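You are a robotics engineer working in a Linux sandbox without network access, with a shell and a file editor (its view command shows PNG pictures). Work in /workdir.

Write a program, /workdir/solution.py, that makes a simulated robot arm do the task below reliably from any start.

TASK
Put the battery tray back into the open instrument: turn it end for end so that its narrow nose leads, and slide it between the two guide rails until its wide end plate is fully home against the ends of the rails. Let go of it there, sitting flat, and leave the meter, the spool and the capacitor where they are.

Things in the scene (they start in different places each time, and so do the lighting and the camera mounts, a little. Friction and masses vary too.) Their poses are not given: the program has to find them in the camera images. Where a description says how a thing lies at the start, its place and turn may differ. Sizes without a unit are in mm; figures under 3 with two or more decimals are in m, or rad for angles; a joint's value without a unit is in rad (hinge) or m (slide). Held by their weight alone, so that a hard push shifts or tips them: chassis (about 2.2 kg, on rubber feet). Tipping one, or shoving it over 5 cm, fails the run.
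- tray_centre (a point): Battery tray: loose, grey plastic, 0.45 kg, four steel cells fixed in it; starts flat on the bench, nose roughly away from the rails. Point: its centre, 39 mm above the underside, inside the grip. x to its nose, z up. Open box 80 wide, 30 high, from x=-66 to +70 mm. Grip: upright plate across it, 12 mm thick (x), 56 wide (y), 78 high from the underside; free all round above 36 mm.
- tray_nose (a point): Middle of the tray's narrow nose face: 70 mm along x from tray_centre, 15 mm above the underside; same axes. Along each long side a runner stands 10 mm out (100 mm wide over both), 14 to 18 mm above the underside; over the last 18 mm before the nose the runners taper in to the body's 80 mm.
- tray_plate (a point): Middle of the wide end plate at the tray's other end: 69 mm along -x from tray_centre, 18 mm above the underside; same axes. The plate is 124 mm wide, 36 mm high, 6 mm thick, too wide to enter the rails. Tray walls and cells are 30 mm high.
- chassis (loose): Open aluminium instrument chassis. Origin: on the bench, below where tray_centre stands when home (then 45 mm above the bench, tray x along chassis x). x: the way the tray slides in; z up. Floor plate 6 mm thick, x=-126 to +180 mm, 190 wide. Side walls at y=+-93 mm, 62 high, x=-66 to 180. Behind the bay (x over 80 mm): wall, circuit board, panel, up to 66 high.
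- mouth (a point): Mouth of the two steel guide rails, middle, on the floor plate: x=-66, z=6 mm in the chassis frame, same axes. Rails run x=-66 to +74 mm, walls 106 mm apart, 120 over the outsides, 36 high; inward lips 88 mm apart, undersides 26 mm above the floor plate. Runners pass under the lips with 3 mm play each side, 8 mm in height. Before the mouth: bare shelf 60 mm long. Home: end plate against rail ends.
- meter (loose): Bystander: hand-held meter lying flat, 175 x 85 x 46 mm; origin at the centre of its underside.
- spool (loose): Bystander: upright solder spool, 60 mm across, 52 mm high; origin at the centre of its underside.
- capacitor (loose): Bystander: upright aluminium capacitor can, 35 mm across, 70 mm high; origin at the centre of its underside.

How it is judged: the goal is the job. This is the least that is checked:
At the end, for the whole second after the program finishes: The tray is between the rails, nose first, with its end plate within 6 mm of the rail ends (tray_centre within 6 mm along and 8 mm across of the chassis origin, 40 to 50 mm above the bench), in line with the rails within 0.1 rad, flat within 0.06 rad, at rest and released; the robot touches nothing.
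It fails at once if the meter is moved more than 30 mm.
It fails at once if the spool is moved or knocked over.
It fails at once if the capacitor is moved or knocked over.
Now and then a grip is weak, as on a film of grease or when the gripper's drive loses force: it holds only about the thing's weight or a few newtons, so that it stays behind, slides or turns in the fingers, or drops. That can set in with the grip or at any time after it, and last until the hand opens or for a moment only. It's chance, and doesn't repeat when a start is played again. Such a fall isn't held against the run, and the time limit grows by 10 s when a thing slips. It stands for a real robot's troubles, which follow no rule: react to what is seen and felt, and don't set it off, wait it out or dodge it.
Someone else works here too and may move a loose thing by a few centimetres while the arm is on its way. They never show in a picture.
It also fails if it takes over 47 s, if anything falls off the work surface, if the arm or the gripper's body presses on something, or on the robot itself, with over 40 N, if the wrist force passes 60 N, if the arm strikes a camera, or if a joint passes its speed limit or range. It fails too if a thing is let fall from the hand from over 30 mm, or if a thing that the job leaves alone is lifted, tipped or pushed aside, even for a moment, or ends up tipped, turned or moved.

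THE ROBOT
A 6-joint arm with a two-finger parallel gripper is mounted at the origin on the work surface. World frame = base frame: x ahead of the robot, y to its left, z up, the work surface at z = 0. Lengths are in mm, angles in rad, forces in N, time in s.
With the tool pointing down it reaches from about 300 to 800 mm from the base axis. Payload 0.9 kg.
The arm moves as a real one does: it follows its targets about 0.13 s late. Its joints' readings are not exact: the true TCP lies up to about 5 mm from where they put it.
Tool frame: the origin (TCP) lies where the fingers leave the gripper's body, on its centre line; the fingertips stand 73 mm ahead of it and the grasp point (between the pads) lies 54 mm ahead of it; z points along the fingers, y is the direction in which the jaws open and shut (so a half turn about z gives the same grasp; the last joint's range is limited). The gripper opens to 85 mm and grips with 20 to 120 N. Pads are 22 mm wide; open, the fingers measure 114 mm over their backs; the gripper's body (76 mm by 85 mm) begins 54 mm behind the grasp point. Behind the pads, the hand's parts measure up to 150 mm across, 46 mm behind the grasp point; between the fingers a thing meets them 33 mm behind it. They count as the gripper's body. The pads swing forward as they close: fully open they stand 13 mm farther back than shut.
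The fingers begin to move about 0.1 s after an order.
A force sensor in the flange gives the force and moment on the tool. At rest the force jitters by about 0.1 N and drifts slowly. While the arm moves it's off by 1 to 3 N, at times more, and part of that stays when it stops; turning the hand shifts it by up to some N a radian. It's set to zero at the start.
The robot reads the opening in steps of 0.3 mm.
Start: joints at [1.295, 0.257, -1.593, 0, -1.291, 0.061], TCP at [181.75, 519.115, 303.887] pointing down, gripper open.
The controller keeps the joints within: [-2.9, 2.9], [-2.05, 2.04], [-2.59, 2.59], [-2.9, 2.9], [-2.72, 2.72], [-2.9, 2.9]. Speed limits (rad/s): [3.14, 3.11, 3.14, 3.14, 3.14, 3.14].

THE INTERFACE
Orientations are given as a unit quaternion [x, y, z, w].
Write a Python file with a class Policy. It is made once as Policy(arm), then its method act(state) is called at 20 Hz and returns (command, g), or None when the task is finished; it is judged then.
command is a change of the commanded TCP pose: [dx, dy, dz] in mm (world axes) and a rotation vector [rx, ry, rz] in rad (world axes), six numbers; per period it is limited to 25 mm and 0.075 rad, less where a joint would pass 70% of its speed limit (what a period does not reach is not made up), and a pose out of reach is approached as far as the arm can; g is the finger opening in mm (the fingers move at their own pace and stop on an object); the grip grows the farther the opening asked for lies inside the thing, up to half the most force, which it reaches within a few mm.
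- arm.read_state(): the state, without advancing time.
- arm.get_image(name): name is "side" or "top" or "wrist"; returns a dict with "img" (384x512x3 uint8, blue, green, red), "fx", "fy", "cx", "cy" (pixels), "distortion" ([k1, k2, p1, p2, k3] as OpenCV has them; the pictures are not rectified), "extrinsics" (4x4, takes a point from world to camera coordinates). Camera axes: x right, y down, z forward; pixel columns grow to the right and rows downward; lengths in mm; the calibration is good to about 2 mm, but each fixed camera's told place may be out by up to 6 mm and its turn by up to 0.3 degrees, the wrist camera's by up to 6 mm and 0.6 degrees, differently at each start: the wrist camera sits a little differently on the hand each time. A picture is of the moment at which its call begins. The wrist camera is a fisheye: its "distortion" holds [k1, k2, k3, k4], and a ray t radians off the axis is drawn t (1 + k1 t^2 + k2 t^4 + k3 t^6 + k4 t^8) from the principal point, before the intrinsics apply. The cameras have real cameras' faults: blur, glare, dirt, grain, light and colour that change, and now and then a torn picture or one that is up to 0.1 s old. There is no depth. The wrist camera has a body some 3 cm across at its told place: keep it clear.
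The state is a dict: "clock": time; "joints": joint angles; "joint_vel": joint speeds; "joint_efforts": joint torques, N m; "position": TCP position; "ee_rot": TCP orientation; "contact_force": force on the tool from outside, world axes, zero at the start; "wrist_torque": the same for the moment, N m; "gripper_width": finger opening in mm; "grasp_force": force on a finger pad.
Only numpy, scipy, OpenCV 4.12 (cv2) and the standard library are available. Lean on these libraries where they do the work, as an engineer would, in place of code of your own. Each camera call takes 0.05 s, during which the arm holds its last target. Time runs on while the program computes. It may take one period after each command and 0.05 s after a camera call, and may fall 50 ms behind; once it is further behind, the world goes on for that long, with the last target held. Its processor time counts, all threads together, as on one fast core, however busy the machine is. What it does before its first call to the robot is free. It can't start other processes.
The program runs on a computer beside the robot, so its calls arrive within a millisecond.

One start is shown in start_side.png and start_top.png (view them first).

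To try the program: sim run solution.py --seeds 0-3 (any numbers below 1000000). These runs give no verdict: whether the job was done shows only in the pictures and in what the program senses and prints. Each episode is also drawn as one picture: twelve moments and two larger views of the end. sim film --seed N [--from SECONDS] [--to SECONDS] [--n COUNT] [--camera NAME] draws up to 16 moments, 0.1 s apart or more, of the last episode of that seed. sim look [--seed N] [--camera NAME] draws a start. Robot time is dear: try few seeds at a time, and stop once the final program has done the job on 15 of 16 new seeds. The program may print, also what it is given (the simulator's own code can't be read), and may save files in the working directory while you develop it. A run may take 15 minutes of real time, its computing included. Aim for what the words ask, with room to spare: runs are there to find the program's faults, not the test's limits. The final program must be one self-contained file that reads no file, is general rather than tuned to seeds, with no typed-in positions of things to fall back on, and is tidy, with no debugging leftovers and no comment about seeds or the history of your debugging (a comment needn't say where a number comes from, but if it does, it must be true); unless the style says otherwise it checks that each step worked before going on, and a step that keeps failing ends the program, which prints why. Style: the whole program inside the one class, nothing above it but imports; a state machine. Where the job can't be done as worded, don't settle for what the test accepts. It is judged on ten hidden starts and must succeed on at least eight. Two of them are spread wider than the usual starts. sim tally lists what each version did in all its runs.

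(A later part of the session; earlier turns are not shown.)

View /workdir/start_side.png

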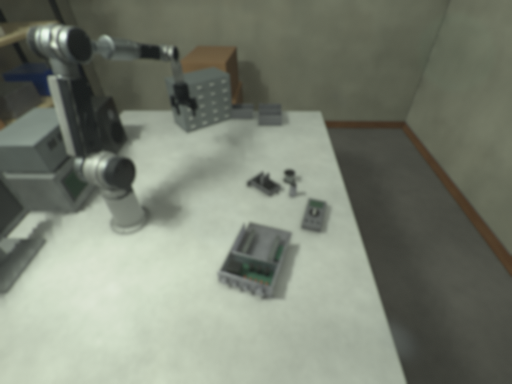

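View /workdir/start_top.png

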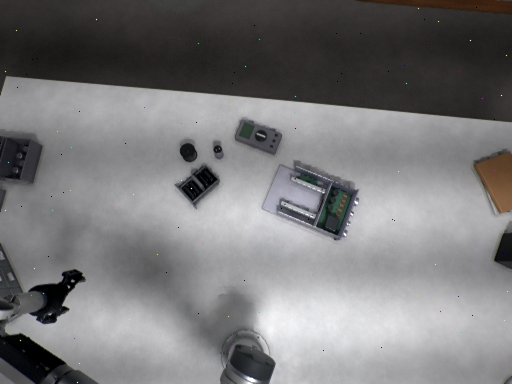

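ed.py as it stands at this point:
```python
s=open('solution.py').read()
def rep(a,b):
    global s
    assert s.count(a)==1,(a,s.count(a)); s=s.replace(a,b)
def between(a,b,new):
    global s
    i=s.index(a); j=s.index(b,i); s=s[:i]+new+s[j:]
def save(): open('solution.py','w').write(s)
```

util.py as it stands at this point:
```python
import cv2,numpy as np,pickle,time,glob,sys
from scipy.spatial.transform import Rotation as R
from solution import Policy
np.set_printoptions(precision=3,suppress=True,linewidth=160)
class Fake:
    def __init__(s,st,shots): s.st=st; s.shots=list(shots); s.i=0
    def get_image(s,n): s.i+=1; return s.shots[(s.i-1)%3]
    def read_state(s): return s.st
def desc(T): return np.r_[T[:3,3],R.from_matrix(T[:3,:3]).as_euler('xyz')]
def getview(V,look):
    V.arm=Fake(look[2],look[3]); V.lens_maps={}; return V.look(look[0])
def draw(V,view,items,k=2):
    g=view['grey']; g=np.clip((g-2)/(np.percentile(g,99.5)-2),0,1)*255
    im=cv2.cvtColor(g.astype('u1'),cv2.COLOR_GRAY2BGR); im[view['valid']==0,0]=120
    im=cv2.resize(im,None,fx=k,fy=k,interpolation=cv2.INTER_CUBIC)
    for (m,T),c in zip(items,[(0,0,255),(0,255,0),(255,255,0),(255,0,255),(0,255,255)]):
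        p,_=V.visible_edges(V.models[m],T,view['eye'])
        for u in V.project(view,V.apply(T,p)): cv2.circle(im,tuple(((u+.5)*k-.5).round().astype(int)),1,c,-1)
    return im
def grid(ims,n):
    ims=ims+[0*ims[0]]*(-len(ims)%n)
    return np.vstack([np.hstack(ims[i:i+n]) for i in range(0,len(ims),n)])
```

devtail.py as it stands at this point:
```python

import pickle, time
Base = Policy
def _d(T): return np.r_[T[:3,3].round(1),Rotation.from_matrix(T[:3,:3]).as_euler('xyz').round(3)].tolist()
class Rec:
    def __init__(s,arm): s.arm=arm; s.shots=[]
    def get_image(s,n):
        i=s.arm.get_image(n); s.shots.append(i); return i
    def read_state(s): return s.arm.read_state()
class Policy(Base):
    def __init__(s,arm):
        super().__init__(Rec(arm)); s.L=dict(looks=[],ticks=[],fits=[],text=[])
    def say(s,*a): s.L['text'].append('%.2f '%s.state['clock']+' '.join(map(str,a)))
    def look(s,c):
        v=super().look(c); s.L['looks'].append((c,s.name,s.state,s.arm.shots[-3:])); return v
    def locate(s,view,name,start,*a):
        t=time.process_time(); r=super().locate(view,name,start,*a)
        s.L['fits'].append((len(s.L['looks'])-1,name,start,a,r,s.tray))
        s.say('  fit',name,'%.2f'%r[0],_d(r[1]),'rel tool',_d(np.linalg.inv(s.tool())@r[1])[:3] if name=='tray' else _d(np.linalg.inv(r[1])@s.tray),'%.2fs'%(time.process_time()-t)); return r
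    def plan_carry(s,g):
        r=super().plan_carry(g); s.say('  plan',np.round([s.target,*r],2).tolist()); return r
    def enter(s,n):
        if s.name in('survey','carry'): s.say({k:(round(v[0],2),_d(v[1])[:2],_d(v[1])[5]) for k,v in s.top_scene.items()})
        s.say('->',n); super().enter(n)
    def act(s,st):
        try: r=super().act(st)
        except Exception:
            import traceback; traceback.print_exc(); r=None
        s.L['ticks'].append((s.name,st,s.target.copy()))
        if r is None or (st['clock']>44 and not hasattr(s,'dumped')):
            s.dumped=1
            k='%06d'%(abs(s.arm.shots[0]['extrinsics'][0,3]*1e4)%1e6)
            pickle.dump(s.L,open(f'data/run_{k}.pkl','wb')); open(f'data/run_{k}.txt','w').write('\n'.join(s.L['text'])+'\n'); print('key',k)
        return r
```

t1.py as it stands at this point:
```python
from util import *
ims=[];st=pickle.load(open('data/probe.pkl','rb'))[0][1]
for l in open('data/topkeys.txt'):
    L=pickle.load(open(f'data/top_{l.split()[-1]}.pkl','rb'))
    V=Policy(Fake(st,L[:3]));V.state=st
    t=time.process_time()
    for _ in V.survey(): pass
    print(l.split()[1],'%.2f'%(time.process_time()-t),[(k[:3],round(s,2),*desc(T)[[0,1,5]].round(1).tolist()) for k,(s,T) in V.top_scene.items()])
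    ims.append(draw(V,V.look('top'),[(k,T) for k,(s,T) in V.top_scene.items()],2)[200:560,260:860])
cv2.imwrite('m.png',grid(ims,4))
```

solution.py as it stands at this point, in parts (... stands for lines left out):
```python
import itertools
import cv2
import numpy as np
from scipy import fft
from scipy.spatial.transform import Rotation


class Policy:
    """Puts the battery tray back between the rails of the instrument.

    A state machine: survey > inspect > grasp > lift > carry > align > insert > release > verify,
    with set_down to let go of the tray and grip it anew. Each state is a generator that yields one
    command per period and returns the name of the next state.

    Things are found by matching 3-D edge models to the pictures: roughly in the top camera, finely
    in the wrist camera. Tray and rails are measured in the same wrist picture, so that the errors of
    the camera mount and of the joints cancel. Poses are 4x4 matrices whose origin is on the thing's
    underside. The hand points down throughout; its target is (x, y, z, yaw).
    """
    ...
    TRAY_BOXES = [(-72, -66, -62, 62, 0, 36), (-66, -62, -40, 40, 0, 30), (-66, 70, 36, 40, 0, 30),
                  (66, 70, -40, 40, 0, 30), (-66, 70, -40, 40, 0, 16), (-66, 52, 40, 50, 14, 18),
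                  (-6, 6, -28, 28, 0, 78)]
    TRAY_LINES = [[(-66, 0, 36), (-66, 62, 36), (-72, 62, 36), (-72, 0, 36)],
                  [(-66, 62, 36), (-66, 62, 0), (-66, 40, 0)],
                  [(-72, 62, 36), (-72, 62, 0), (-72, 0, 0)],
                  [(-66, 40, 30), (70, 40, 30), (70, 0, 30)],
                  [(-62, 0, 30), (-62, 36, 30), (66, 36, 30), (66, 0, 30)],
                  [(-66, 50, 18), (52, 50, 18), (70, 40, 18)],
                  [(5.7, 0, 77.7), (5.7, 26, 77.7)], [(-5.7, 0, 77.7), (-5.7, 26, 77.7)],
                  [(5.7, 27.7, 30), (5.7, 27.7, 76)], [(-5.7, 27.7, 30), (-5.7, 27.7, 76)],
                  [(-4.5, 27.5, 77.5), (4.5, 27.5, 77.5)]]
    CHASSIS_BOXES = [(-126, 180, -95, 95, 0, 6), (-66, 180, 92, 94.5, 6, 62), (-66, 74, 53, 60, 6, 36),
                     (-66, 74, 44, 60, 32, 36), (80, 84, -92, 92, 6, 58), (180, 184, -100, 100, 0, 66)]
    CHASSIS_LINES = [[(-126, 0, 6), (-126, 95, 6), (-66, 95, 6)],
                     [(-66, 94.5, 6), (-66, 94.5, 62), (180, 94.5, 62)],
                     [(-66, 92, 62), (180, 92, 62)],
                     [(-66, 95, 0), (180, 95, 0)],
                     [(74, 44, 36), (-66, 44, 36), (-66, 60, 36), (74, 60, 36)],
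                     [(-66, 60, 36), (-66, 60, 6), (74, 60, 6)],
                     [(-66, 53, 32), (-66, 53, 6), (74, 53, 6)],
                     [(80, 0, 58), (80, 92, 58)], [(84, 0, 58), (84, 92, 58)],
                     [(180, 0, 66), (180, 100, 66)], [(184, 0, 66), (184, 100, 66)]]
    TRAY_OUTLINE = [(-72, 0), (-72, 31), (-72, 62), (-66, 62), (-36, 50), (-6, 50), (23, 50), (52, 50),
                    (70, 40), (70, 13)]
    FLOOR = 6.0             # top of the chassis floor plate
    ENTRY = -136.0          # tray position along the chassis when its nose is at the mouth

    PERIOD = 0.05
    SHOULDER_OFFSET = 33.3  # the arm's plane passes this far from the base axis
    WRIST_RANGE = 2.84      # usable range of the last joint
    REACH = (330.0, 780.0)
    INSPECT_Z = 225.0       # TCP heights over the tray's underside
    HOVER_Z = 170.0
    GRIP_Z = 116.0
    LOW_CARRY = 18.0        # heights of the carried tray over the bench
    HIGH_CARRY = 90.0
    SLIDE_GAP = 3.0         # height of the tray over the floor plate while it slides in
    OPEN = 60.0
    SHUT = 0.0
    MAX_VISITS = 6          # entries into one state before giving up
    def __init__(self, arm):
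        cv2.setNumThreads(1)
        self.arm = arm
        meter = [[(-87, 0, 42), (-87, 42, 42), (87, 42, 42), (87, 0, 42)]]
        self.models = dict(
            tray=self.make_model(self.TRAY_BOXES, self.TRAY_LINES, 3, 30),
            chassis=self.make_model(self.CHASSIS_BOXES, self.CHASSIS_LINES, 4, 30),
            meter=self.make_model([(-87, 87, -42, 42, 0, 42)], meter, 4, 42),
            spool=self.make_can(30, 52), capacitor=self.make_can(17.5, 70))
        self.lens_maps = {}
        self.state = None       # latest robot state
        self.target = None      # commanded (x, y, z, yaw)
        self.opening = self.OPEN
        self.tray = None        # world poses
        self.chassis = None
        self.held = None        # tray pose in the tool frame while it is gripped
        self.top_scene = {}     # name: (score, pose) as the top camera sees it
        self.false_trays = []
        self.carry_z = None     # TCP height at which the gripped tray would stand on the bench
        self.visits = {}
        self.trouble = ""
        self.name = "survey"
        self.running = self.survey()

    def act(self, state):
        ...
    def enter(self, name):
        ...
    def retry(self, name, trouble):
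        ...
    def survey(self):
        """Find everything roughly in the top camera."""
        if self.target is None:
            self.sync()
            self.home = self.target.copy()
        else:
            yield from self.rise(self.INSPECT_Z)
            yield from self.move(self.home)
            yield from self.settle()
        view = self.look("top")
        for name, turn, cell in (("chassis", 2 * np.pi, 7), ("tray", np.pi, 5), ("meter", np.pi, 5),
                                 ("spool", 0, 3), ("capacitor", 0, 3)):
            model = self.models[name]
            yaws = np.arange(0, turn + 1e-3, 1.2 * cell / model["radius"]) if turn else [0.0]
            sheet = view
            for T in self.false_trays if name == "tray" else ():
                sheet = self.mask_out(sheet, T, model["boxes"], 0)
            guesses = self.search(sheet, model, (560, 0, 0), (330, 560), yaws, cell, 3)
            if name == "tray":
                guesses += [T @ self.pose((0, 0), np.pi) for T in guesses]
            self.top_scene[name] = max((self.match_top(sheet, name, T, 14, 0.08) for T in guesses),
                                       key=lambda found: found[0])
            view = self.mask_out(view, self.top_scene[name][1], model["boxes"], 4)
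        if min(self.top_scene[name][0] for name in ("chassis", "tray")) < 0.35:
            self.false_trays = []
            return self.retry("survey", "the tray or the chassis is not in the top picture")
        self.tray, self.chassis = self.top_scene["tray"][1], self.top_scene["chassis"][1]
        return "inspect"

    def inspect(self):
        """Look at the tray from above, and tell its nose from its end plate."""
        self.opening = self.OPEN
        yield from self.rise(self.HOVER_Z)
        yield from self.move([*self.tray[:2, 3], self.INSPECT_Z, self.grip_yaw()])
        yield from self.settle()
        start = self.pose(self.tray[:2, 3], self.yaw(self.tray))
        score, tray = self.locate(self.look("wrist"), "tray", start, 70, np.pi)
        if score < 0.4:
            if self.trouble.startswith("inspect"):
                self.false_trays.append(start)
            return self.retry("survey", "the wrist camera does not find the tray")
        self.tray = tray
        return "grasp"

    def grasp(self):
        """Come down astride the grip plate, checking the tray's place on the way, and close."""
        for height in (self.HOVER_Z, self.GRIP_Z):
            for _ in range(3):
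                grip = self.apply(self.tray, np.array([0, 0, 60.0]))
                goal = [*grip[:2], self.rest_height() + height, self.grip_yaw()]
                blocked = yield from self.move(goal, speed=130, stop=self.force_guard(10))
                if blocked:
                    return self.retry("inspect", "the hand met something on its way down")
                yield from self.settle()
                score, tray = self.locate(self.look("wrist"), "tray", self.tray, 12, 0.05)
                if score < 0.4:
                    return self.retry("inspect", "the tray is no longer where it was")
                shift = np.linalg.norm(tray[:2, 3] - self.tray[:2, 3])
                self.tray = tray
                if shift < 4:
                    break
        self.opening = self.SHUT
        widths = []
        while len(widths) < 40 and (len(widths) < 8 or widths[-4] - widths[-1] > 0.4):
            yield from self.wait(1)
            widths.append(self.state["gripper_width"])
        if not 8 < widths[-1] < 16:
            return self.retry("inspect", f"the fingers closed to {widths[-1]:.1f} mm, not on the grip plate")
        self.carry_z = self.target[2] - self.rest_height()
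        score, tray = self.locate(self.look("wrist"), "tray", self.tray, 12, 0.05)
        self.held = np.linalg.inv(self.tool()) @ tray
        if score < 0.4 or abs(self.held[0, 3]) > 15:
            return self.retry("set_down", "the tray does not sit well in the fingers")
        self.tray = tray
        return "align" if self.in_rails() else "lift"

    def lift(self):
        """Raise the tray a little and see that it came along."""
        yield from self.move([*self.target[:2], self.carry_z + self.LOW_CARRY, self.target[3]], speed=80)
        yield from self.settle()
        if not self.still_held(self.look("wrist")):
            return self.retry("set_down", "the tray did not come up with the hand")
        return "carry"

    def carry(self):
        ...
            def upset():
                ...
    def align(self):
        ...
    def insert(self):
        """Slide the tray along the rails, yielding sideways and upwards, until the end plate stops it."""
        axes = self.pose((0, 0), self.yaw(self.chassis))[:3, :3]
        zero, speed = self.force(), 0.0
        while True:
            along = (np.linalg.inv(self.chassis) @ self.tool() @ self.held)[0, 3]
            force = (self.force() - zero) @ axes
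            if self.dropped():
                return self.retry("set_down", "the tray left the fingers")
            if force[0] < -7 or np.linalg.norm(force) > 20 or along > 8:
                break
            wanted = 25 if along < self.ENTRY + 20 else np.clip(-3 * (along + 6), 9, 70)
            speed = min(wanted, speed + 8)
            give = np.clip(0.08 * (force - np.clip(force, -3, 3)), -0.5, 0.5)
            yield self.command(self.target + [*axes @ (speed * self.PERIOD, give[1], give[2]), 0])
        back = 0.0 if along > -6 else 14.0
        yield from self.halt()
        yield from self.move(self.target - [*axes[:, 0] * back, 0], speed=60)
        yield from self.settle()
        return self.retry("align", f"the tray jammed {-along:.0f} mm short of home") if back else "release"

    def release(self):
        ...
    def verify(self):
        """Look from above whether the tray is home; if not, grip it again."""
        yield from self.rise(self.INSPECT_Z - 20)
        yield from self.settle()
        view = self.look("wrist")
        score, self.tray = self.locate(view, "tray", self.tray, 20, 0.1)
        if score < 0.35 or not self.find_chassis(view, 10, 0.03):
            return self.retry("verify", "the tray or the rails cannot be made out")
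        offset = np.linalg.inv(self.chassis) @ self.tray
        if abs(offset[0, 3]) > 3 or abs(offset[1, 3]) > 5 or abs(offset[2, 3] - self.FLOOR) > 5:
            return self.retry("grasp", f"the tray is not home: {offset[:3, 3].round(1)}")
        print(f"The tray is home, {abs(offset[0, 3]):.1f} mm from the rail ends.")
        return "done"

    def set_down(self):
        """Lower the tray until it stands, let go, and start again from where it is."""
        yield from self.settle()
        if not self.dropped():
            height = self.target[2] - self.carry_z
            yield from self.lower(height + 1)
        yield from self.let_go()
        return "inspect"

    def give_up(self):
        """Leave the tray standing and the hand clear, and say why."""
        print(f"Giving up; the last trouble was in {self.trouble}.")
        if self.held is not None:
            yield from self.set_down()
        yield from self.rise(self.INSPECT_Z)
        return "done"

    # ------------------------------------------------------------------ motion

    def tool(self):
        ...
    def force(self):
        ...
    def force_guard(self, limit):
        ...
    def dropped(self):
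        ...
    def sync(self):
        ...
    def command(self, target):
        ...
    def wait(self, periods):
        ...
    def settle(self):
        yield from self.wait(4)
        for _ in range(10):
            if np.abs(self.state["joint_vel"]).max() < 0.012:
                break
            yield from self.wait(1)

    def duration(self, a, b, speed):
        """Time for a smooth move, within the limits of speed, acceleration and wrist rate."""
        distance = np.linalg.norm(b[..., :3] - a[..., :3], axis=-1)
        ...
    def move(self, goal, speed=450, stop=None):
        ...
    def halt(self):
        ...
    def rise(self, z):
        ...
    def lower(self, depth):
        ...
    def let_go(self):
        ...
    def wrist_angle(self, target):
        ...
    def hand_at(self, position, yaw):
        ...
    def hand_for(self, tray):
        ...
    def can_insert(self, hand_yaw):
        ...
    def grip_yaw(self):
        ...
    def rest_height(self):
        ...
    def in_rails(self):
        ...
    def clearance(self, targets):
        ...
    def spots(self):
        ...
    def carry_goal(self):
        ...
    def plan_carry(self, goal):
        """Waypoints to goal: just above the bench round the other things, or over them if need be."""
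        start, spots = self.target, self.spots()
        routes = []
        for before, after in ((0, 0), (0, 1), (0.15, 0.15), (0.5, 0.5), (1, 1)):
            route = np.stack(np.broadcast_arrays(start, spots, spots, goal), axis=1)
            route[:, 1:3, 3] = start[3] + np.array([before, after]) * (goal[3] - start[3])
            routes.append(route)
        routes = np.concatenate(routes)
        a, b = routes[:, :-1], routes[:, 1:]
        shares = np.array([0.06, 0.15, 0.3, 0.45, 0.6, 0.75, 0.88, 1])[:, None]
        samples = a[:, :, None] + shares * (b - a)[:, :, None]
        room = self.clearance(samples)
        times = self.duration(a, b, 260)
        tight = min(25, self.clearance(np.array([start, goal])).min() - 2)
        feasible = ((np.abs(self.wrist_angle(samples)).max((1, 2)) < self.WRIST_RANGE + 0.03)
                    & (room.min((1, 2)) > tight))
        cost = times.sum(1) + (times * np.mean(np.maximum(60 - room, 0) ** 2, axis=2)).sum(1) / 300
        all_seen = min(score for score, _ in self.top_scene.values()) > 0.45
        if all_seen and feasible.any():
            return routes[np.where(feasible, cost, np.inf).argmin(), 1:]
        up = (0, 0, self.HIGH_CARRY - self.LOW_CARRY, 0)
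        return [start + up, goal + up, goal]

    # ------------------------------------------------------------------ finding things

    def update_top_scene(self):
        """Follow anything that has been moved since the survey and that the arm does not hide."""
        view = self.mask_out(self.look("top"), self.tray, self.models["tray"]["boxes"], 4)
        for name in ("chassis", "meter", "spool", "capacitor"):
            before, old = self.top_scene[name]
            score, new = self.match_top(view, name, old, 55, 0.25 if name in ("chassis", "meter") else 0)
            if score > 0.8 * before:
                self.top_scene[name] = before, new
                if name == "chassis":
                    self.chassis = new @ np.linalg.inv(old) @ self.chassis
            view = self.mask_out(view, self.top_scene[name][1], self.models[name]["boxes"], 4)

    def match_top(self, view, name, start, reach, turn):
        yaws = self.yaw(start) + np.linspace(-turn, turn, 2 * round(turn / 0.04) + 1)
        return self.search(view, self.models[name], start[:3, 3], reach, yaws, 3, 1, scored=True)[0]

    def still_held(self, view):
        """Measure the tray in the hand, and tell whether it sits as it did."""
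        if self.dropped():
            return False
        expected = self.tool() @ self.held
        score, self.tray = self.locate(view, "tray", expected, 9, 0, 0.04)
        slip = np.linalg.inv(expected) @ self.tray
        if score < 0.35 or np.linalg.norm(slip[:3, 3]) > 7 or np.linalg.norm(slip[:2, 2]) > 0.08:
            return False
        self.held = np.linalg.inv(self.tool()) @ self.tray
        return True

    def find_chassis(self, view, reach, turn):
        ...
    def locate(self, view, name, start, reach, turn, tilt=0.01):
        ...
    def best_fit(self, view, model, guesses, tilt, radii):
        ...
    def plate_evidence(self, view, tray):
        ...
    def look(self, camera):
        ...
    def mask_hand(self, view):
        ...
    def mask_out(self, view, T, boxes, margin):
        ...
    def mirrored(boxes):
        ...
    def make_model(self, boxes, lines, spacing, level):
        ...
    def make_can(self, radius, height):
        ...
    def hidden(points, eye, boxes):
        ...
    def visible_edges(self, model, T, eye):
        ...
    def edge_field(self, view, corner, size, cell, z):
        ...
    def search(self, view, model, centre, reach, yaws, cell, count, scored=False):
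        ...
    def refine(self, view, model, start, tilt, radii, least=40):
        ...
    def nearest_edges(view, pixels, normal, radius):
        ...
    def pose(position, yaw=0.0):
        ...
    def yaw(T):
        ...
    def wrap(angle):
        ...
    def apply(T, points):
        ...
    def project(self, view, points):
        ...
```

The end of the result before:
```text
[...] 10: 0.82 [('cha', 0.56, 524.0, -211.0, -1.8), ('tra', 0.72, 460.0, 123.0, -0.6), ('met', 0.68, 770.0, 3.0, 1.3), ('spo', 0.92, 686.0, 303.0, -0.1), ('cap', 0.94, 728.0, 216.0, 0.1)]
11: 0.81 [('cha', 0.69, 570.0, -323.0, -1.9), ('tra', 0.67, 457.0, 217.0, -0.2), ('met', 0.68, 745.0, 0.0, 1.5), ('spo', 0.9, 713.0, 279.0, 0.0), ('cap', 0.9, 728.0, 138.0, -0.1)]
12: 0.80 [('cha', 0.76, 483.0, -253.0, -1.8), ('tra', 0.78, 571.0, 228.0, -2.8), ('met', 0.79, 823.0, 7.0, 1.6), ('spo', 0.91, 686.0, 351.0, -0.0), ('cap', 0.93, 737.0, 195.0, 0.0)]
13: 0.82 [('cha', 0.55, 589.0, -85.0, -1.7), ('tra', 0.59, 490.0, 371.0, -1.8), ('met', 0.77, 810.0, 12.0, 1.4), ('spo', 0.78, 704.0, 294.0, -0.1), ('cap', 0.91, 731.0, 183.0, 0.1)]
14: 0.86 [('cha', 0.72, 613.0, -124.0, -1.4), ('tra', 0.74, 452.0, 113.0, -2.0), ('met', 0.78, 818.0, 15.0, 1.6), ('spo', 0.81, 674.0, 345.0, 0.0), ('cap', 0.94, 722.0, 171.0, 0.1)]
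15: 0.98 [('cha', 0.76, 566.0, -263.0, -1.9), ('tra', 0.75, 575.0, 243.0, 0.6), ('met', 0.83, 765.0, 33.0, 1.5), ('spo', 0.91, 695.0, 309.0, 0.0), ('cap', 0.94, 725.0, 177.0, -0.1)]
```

```bash
cd /workdir; python3 - <<'E'
from ed import *
between('    def inspect(self):','    def lift(self):','''    def inspect(self):
        """Find the tray in the wrist camera, from high enough to see all round it."""
        self.opening = self.OPEN
        yield from self.rise(self.HOVER_Z)
        yield from self.move([*self.tray[:2, 3], self.INSPECT_Z, self.grip_yaw()])
        yield from self.settle()
        self.tray = self.pose(self.tray[:2, 3], self.yaw(self.tray))
        if self.find_tray(self.look("wrist"), 75, np.pi / 2):
            return "hover"
        if self.trouble.startswith("inspect"):
            self.false_trays.append(self.tray)
        return self.retry("survey", "the wrist camera does not find the tray")

    def hover(self):
        """Stop just over the grip plate and see that the tray is still there."""
        yield from self.move([*self.tray[:2, 3], self.rest_height() + self.HOVER_Z, self.grip_yaw()])
        yield from self.settle()
        expected = self.tray
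        if not self.find_tray(self.look("wrist"), 40, 0.25):
            return self.retry("inspect", "the tray is no longer where it was")
        shift = np.linalg.inv(expected) @ self.tray
        if np.linalg.norm(shift[:2, 3]) > 8 or abs(self.yaw(shift)) > 0.08:
            return self.retry("hover", "the tray has moved")
        return "grasp"

    def grasp(self):
        """Come down astride the grip plate, look once more, and close."""
        across = self.wrap(2 * (self.yaw(self.tray) + np.pi / 2 - self.target[3])) / 2
        grip = self.apply(self.tray, np.array([0, 0, 60.0]))
        goal = [*grip[:2], self.rest_height() + self.GRIP_Z, self.target[3] + across]
        if (yield from self.move(goal, speed=110, stop=self.force_guard(10))):
            return self.retry("inspect", "the hand met something on its way down")
        yield from self.settle()
        expected = self.tray
        score, self.tray = self.locate(self.look("wrist"), "tray", expected, 15, 0.05)
        if score < 0.7 * self.tray_score or np.linalg.norm((self.tray - expected)[:2, 3]) > 6:
            return self.retry("inspect", "the tray is not between the fingers")
        self.opening = self.SHUT
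        widths = []
        while len(widths) < 40 and (len(widths) < 8 or widths[-4] - widths[-1] > 0.4):
            yield from self.wait(1)
            widths.append(self.state["gripper_width"])
        self.carry_z = self.target[2] - self.rest_height()
        score, self.tray = self.locate(self.look("wrist"), "tray", self.tray, 12, 0.05)
        self.held = np.linalg.inv(self.tool()) @ self.tray
        if not 8 < widths[-1] < 16 or score < 0.65 * self.tray_score or abs(self.held[0, 3]) > 15:
            yield from self.let_go()
            return self.retry("inspect", f"the fingers, {widths[-1]:.1f} mm apart, do not hold the plate well")
        return "align" if self.in_rails() else "lift"

''')
rep('''        self.held = None        #''','''        self.tray_score = None  # how well the tray last matched from above
        self.held = None        #''')
rep('''        return self.retry("align", f"the tray jammed {-along:.0f} mm short of home") if back else "release"''',
'''        if not back:
            return "release"
        again = "set_down" if self.trouble.startswith("insert") and self.visits["insert"] % 2 == 0 else "align"
        return self.retry(again, f"the tray jammed {-along:.0f} mm short of home")''')
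rep('''        if score < 0.35 or not self.find_chassis(view, 10, 0.03):
            return self.retry("verify", "the tray or the rails cannot be made out")''','''        if score < 0.6 * self.tray_score or not self.find_chassis(view, 10, 0.03):
            return self.retry("inspect", "the tray is not to be seen between the rails")''')
rep('return self.retry("grasp", f"the tray is not home','return self.retry("hover", f"the tray is not home')
between('    def set_down(self):','    def give_up','''    def set_down(self):
        """Stand the tray on the bench or on the floor plate, not astride the edge, and start again."""
        yield from self.settle()
        if not self.dropped():
            x, y = (np.linalg.inv(self.chassis) @ self.tool() @ self.held)[:2, 3]
            clear = self.target + [*self.chassis[:2, 0] * (self.OFF_SHELF - x), 0, 0]
            if self.OFF_SHELF < x < self.ON_SHELF and abs(y) < 150 and self.clearance(clear) > 15:
                yield from self.move(clear, speed=120, stop=self.force_guard(14))
                yield from self.settle()
            yield from self.lower(self.target[2] - self.carry_z + 1)
        yield from self.let_go()
        return "inspect"

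''')
rep('''
    PERIOD = 0.05''','''    ON_SHELF = -115.0       # ... from where it stands on the floor plate unaided
    OFF_SHELF = -204.0      # ... up to where it is clear of the floor plate
    SURE = dict(chassis=0.4, tray=0.35, meter=0.5, spool=0.62, capacitor=0.7)  # least top-camera scores

    PERIOD = 0.05''')
rep('''if min(self.top_scene[name][0] for name in ("chassis", "tray")) < 0.35:''','''if not self.sure_of("chassis", "tray"):''')
rep('(330, 560)','(340, 600)')
rep('''                break
            yield from self.wait(1)

    def duration''','''                break
            yield from self.wait(1)
        if np.linalg.norm(self.state["position"] - self.target[:3]) > 5:
            self.sync()

    def duration''')
between('        feasible = ((np.abs','    # ------------------------------------------------------------------ finding','''        cramped = room.min((1, 2)) < tight
        overturned = np.abs(self.wrist_angle(samples)).max((1, 2)) > self.WRIST_RANGE + 0.03
        cost = times.sum(1) + (times * np.mean(np.maximum(60 - room, 0) ** 2, axis=2)).sum(1) / 300
        best = np.argmin(cost + 1e3 * cramped + 1e6 * overturned)
        if cramped[best] or not self.sure_of("meter", "spool", "capacitor"):
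            return [*routes[best] + (0, 0, self.HIGH_CARRY - self.LOW_CARRY, 0), goal]
        return routes[best, 1:]

''')
rep('''    def update_top_scene(self):''','''    def sure_of(self, *names):
        return all(self.top_scene[name][0] > self.SURE[name] for name in names)

    def update_top_scene(self):''')
between('    def still_held','    def locate(','''    def find_tray(self, view, reach, turn):
        """Measure the standing tray, trying it both ways round."""
        first = self.locate(view, "tray", self.tray, reach, turn)
        turned = self.locate(view, "tray", first[1] @ self.pose((0, 0), np.pi), 12, 0.04)
        score, tray = max(first, turned, key=lambda fit: fit[0] + 0.5 * self.plate_evidence(view, fit[1]))
        if score > 0.48:
            self.tray_score, self.tray = score, tray
        return score > 0.48

    def still_held(self, view):
        """Measure the tray in the hand, and tell whether it sits as it did."""
        if self.dropped():
            return False
        expected = self.tool() @ self.held
        score, self.tray = self.locate(view, "tray", expected, 9, 0, tilt=0.04)
        slip = np.linalg.inv(expected) @ self.tray
        if score < 0.65 * self.tray_score or np.linalg.norm(slip[:3, 3]) > 4.5 or np.hypot(*slip[:2, 2]) > 0.06:
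            return False
        self.held = np.linalg.inv(self.tool()) @ self.tray
        return True

    def find_chassis(self, view, reach, turn):
        view = self.mask_out(view, self.tray, self.models["tray"]["boxes"], 2)
        score, chassis = self.locate(view, "chassis", self.chassis, reach, turn)
        if score > 0.3:
            self.chassis = chassis
        return score > 0.3

''')
rep('survey > inspect > grasp > lift > carry > align > insert > release > verify,\n    with set_down to let go of the tray and grip it anew. Each state is a generator that yields one\n    command per period and returns the name of the next state.',
'survey > inspect > hover > grasp > lift > carry > align > insert > release >\n    verify, with set_down to let go of the tray and grip it anew. Each state is a generator that yields\n    one command per period and returns the name of the next state.')
save()
E
sed -i 's/def locate(s,view,name,start,\*a):/def locate(s,view,name,start,*a,**k):/; s/super().locate(view,name,start,\*a)/super().locate(view,name,start,*a,**k)/' devtail.py
for s in $(seq 16 55); do sim look --seed $s --camera top | sed "s/picture:/$s/"; done > data/looks.txt
cat > t5.py <<'E'
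from util import *
ims=[];st=pickle.load(open('data/probe.pkl','rb'))[0][1]
Ls=[pickle.load(open(f'data/top_{l.split()[-1]}.pkl','rb'))[0] for l in open('data/topkeys.txt')]
E=np.eye(4);Es=[np.linalg.inv(l['extrinsics']) for l in Ls]
E[:3,:3]=R.from_matrix([e[:3,:3] for e in Es]).mean().as_matrix();E[:3,3]=np.mean([e[:3,3] for e in Es],0)
for l in open('data/looks.txt'):
    n,f=l.split(); sh=dict(Ls[0],img=cv2.imread(f),extrinsics=np.linalg.inv(E))
    V=Policy(Fake(st,[sh]*3));V.state=st
    for _ in V.survey(): pass
    print(n,[(k[:3],round(s,2),*desc(T)[[0,1,5]].round(1).tolist()) if k in('tray','chassis') else round(s,2) for k,(s,T) in V.top_scene.items()])
    im=draw(V,V.look('top'),[(k,T) for k,(s,T) in V.top_scene.items()],1.4)[130:420,170:620].copy(); cv2.putText(im,n,(5,280),0,.7,(0,0,255),2); ims.append(im)
cv2.imwrite('m.png',grid(ims,5))
E
OMP_NUM_THREADS=1 python3 t5.py
```

View /workdir/m.png

```text
16 [('cha', 0.64, 398.0, -176.0, -1.8), ('tra', 0.68, 500.0, 195.0, 2.4), 0.73, 0.87, 0.88]
17 [('cha', 0.65, 514.0, -189.0, -1.7), ('tra', 0.78, 557.0, 180.0, -0.3), 0.81, 0.82, 0.94]
18 [('cha', 0.65, 534.0, -204.0, -2.0), ('tra', 0.71, 515.0, 200.0, 1.9), 0.69, 0.9, 0.94]
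19 [('cha', 0.7, 623.0, -208.0, -1.9), ('tra', 0.78, 530.0, 273.0, 1.3), 0.82, 0.86, 0.89]
20 [('cha', 0.65, 486.0, -144.0, -1.4), ('tra', 0.68, 525.0, 202.0, 2.0), 0.55, 0.91, 0.88]
21 [('cha', 0.68, 571.0, -291.0, -1.6), ('tra', 0.73, 440.0, 355.0, 2.1), 0.84, 0.77, 0.88]
22 [('cha', 0.65, 567.0, -261.0, -1.5), ('tra', 0.73, 495.0, 367.0, 2.1), 0.76, 0.74, 0.89]
23 [('cha', 0.65, 623.0, -134.0, -1.8), ('tra', 0.72, 615.0, 212.0, 2.0), 0.8, 0.87, 0.94]
24 [('cha', 0.65, 401.0, -263.0, -1.6), ('tra', 0.7, 392.0, 280.0, 2.8), 0.77, 0.77, 0.97]
25 [('cha', 0.7, 462.0, -298.0, -1.6), ('tra', 0.69, 510.0, 208.0, 2.3), 0.7, 0.83, 0.9]
26 [('cha', 0.64, 542.0, -316.0, -1.4), ('tra', 0.75, 466.0, 265.0, -0.3), 0.75, 0.95, 0.94]
27 [('cha', 0.76, 529.0, -165.0, -1.7), ('tra', 0.72, 587.0, 155.0, -2.7), 0.83, 0.84, 0.9]
28 [('cha', 0.7, 480.0, -82.0, -1.9), ('tra', 0.72, 350.0, 265.0, 2.0), 0.79, 0.89, 0.94]
29 [('cha', 0.67, 476.0, -315.0, -1.8), ('tra', 0.74, 534.0, 272.0, 2.2), 0.81, 0.77, 0.94]
30 [('cha', 0.75, 424.0, -284.0, -1.5), ('tra', 0.75, 416.0, 368.0, -2.2), 0.76, 0.96, 0.96]
31 [('cha', 0.65, 486.0, -221.0, -1.5), ('tra', 0.67, 523.0, 298.0, 2.0), 0.57, 0.91, 0.9]
32 [('cha', 0.58, 472.0, -265.0, -1.6), ('tra', 0.65, 474.0, 190.0, -0.6), 0.71, 0.71, 0.94]
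33 [('cha', 0.66, 581.0, -152.0, -1.8), ('tra', 0.72, 488.0, 210.0, 3.0), 0.67, 0.87, 0.93]
34 [('cha', 0.78, 567.0, -176.0, -1.4), ('tra', 0.73, 460.0, 301.0, -1.0), 0.75, 0.88, 0.94]
35 [('cha', 0.73, 605.0, -320.0, -1.3), ('tra', 0.74, 546.0, 88.0, -1.5), 0.66, 0.94, 0.93]
36 [('cha', 0.69, 473.0, -351.0, -1.5), ('tra', 0.81, 450.0, 208.0, 1.6), 0.8, 0.77, 0.85]
37 [('cha', 0.65, 420.0, -161.0, -1.4), ('tra', 0.77, 532.0, 70.0, -0.1), 0.85, 0.73, 0.92]
38 [('cha', 0.77, 578.0, -312.0, -1.5), ('tra', 0.79, 495.0, 173.0, 1.9), 0.78, 0.9, 0.95]
39 [('cha', 0.75, 553.0, -298.0, -1.6), ('tra', 0.75, 549.0, 345.0, 3.1), 0.78, 0.85, 0.95]
40 [('cha', 0.67, 472.0, -197.0, -1.9), ('tra', 0.72, 490.0, 245.0, 0.5), 0.8, 0.84, 0.95]
41 [('cha', 0.78, 539.0, -158.0, -1.4), ('tra', 0.62, 685.0, 107.0, 1.9), 0.82, 0.71, 0.67]
42 [('cha', 0.73, 490.0, -325.0, -1.3), ('tra', 0.8, 510.0, 225.0, 1.6), 0.78, 0.86, 0.94]
43 [('cha', 0.6, 529.0, -370.0, -1.4), ('tra', 0.75, 530.0, 82.0, 0.8), 0.61, 0.82, 0.95]
44 [('cha', 0.67, 539.0, -190.0, -1.2), ('tra', 0.54, 360.0, 363.0, 0.3), 0.77, 0.77, 0.9]
45 [('cha', 0.51, 430.0, -338.0, -1.4), ('tra', 0.73, 568.0, 238.0, 0.8), 0.62, 0.9, 0.9]
46 [('cha', 0.62, 629.0, -383.0, -1.5), ('tra', 0.7, 615.0, 165.0, 1.8), 0.68, 0.92, 0.93]
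47 [('cha', 0.72, 640.0, -186.0, -1.9), ('tra', 0.71, 580.0, 291.0, -1.1), 0.78, 0.75, 0.9]
48 [('cha', 0.69, 413.0, -285.0, -1.5), ('tra', 0.61, 525.0, 315.0, -2.3), 0.78, 0.73, 0.94]
49 [('cha', 0.72, 542.0, -153.0, -1.6), ('tra', 0.69, 628.0, 153.0, -1.9), 0.81, 0.74, 0.93]
50 [('cha', 0.77, 612.0, -298.0, -1.3), ('tra', 0.8, 432.0, 325.0, 1.6), 0.69, 0.95, 0.94]
51 [('cha', 0.65, 559.0, -281.0, -1.7), ('tra', 0.78, 509.0, 93.0, -0.4), 0.73, 0.9, 0.91]
52 [('cha', 0.75, 581.0, -268.0, -1.8), ('tra', 0.69, 387.0, 331.0, -0.2), 0.84, 0.85, 0.91]
53 [('cha', 0.68, 619.0, -235.0, -1.3), ('tra', 0.76, 548.0, 258.0, -2.1), 0.75, 0.84, 0.95]
54 [('cha', 0.66, 395.0, -248.0, -1.5), ('tra', 0.75, 550.0, 158.0, -1.8), 0.68, 0.92, 0.95]
55 [('cha', 0.55, 525.0, -130.0, -1.7), ('tra', 0.72, 553.0, 277.0, -0.0), 0.6, 0.87, 0.94]
```

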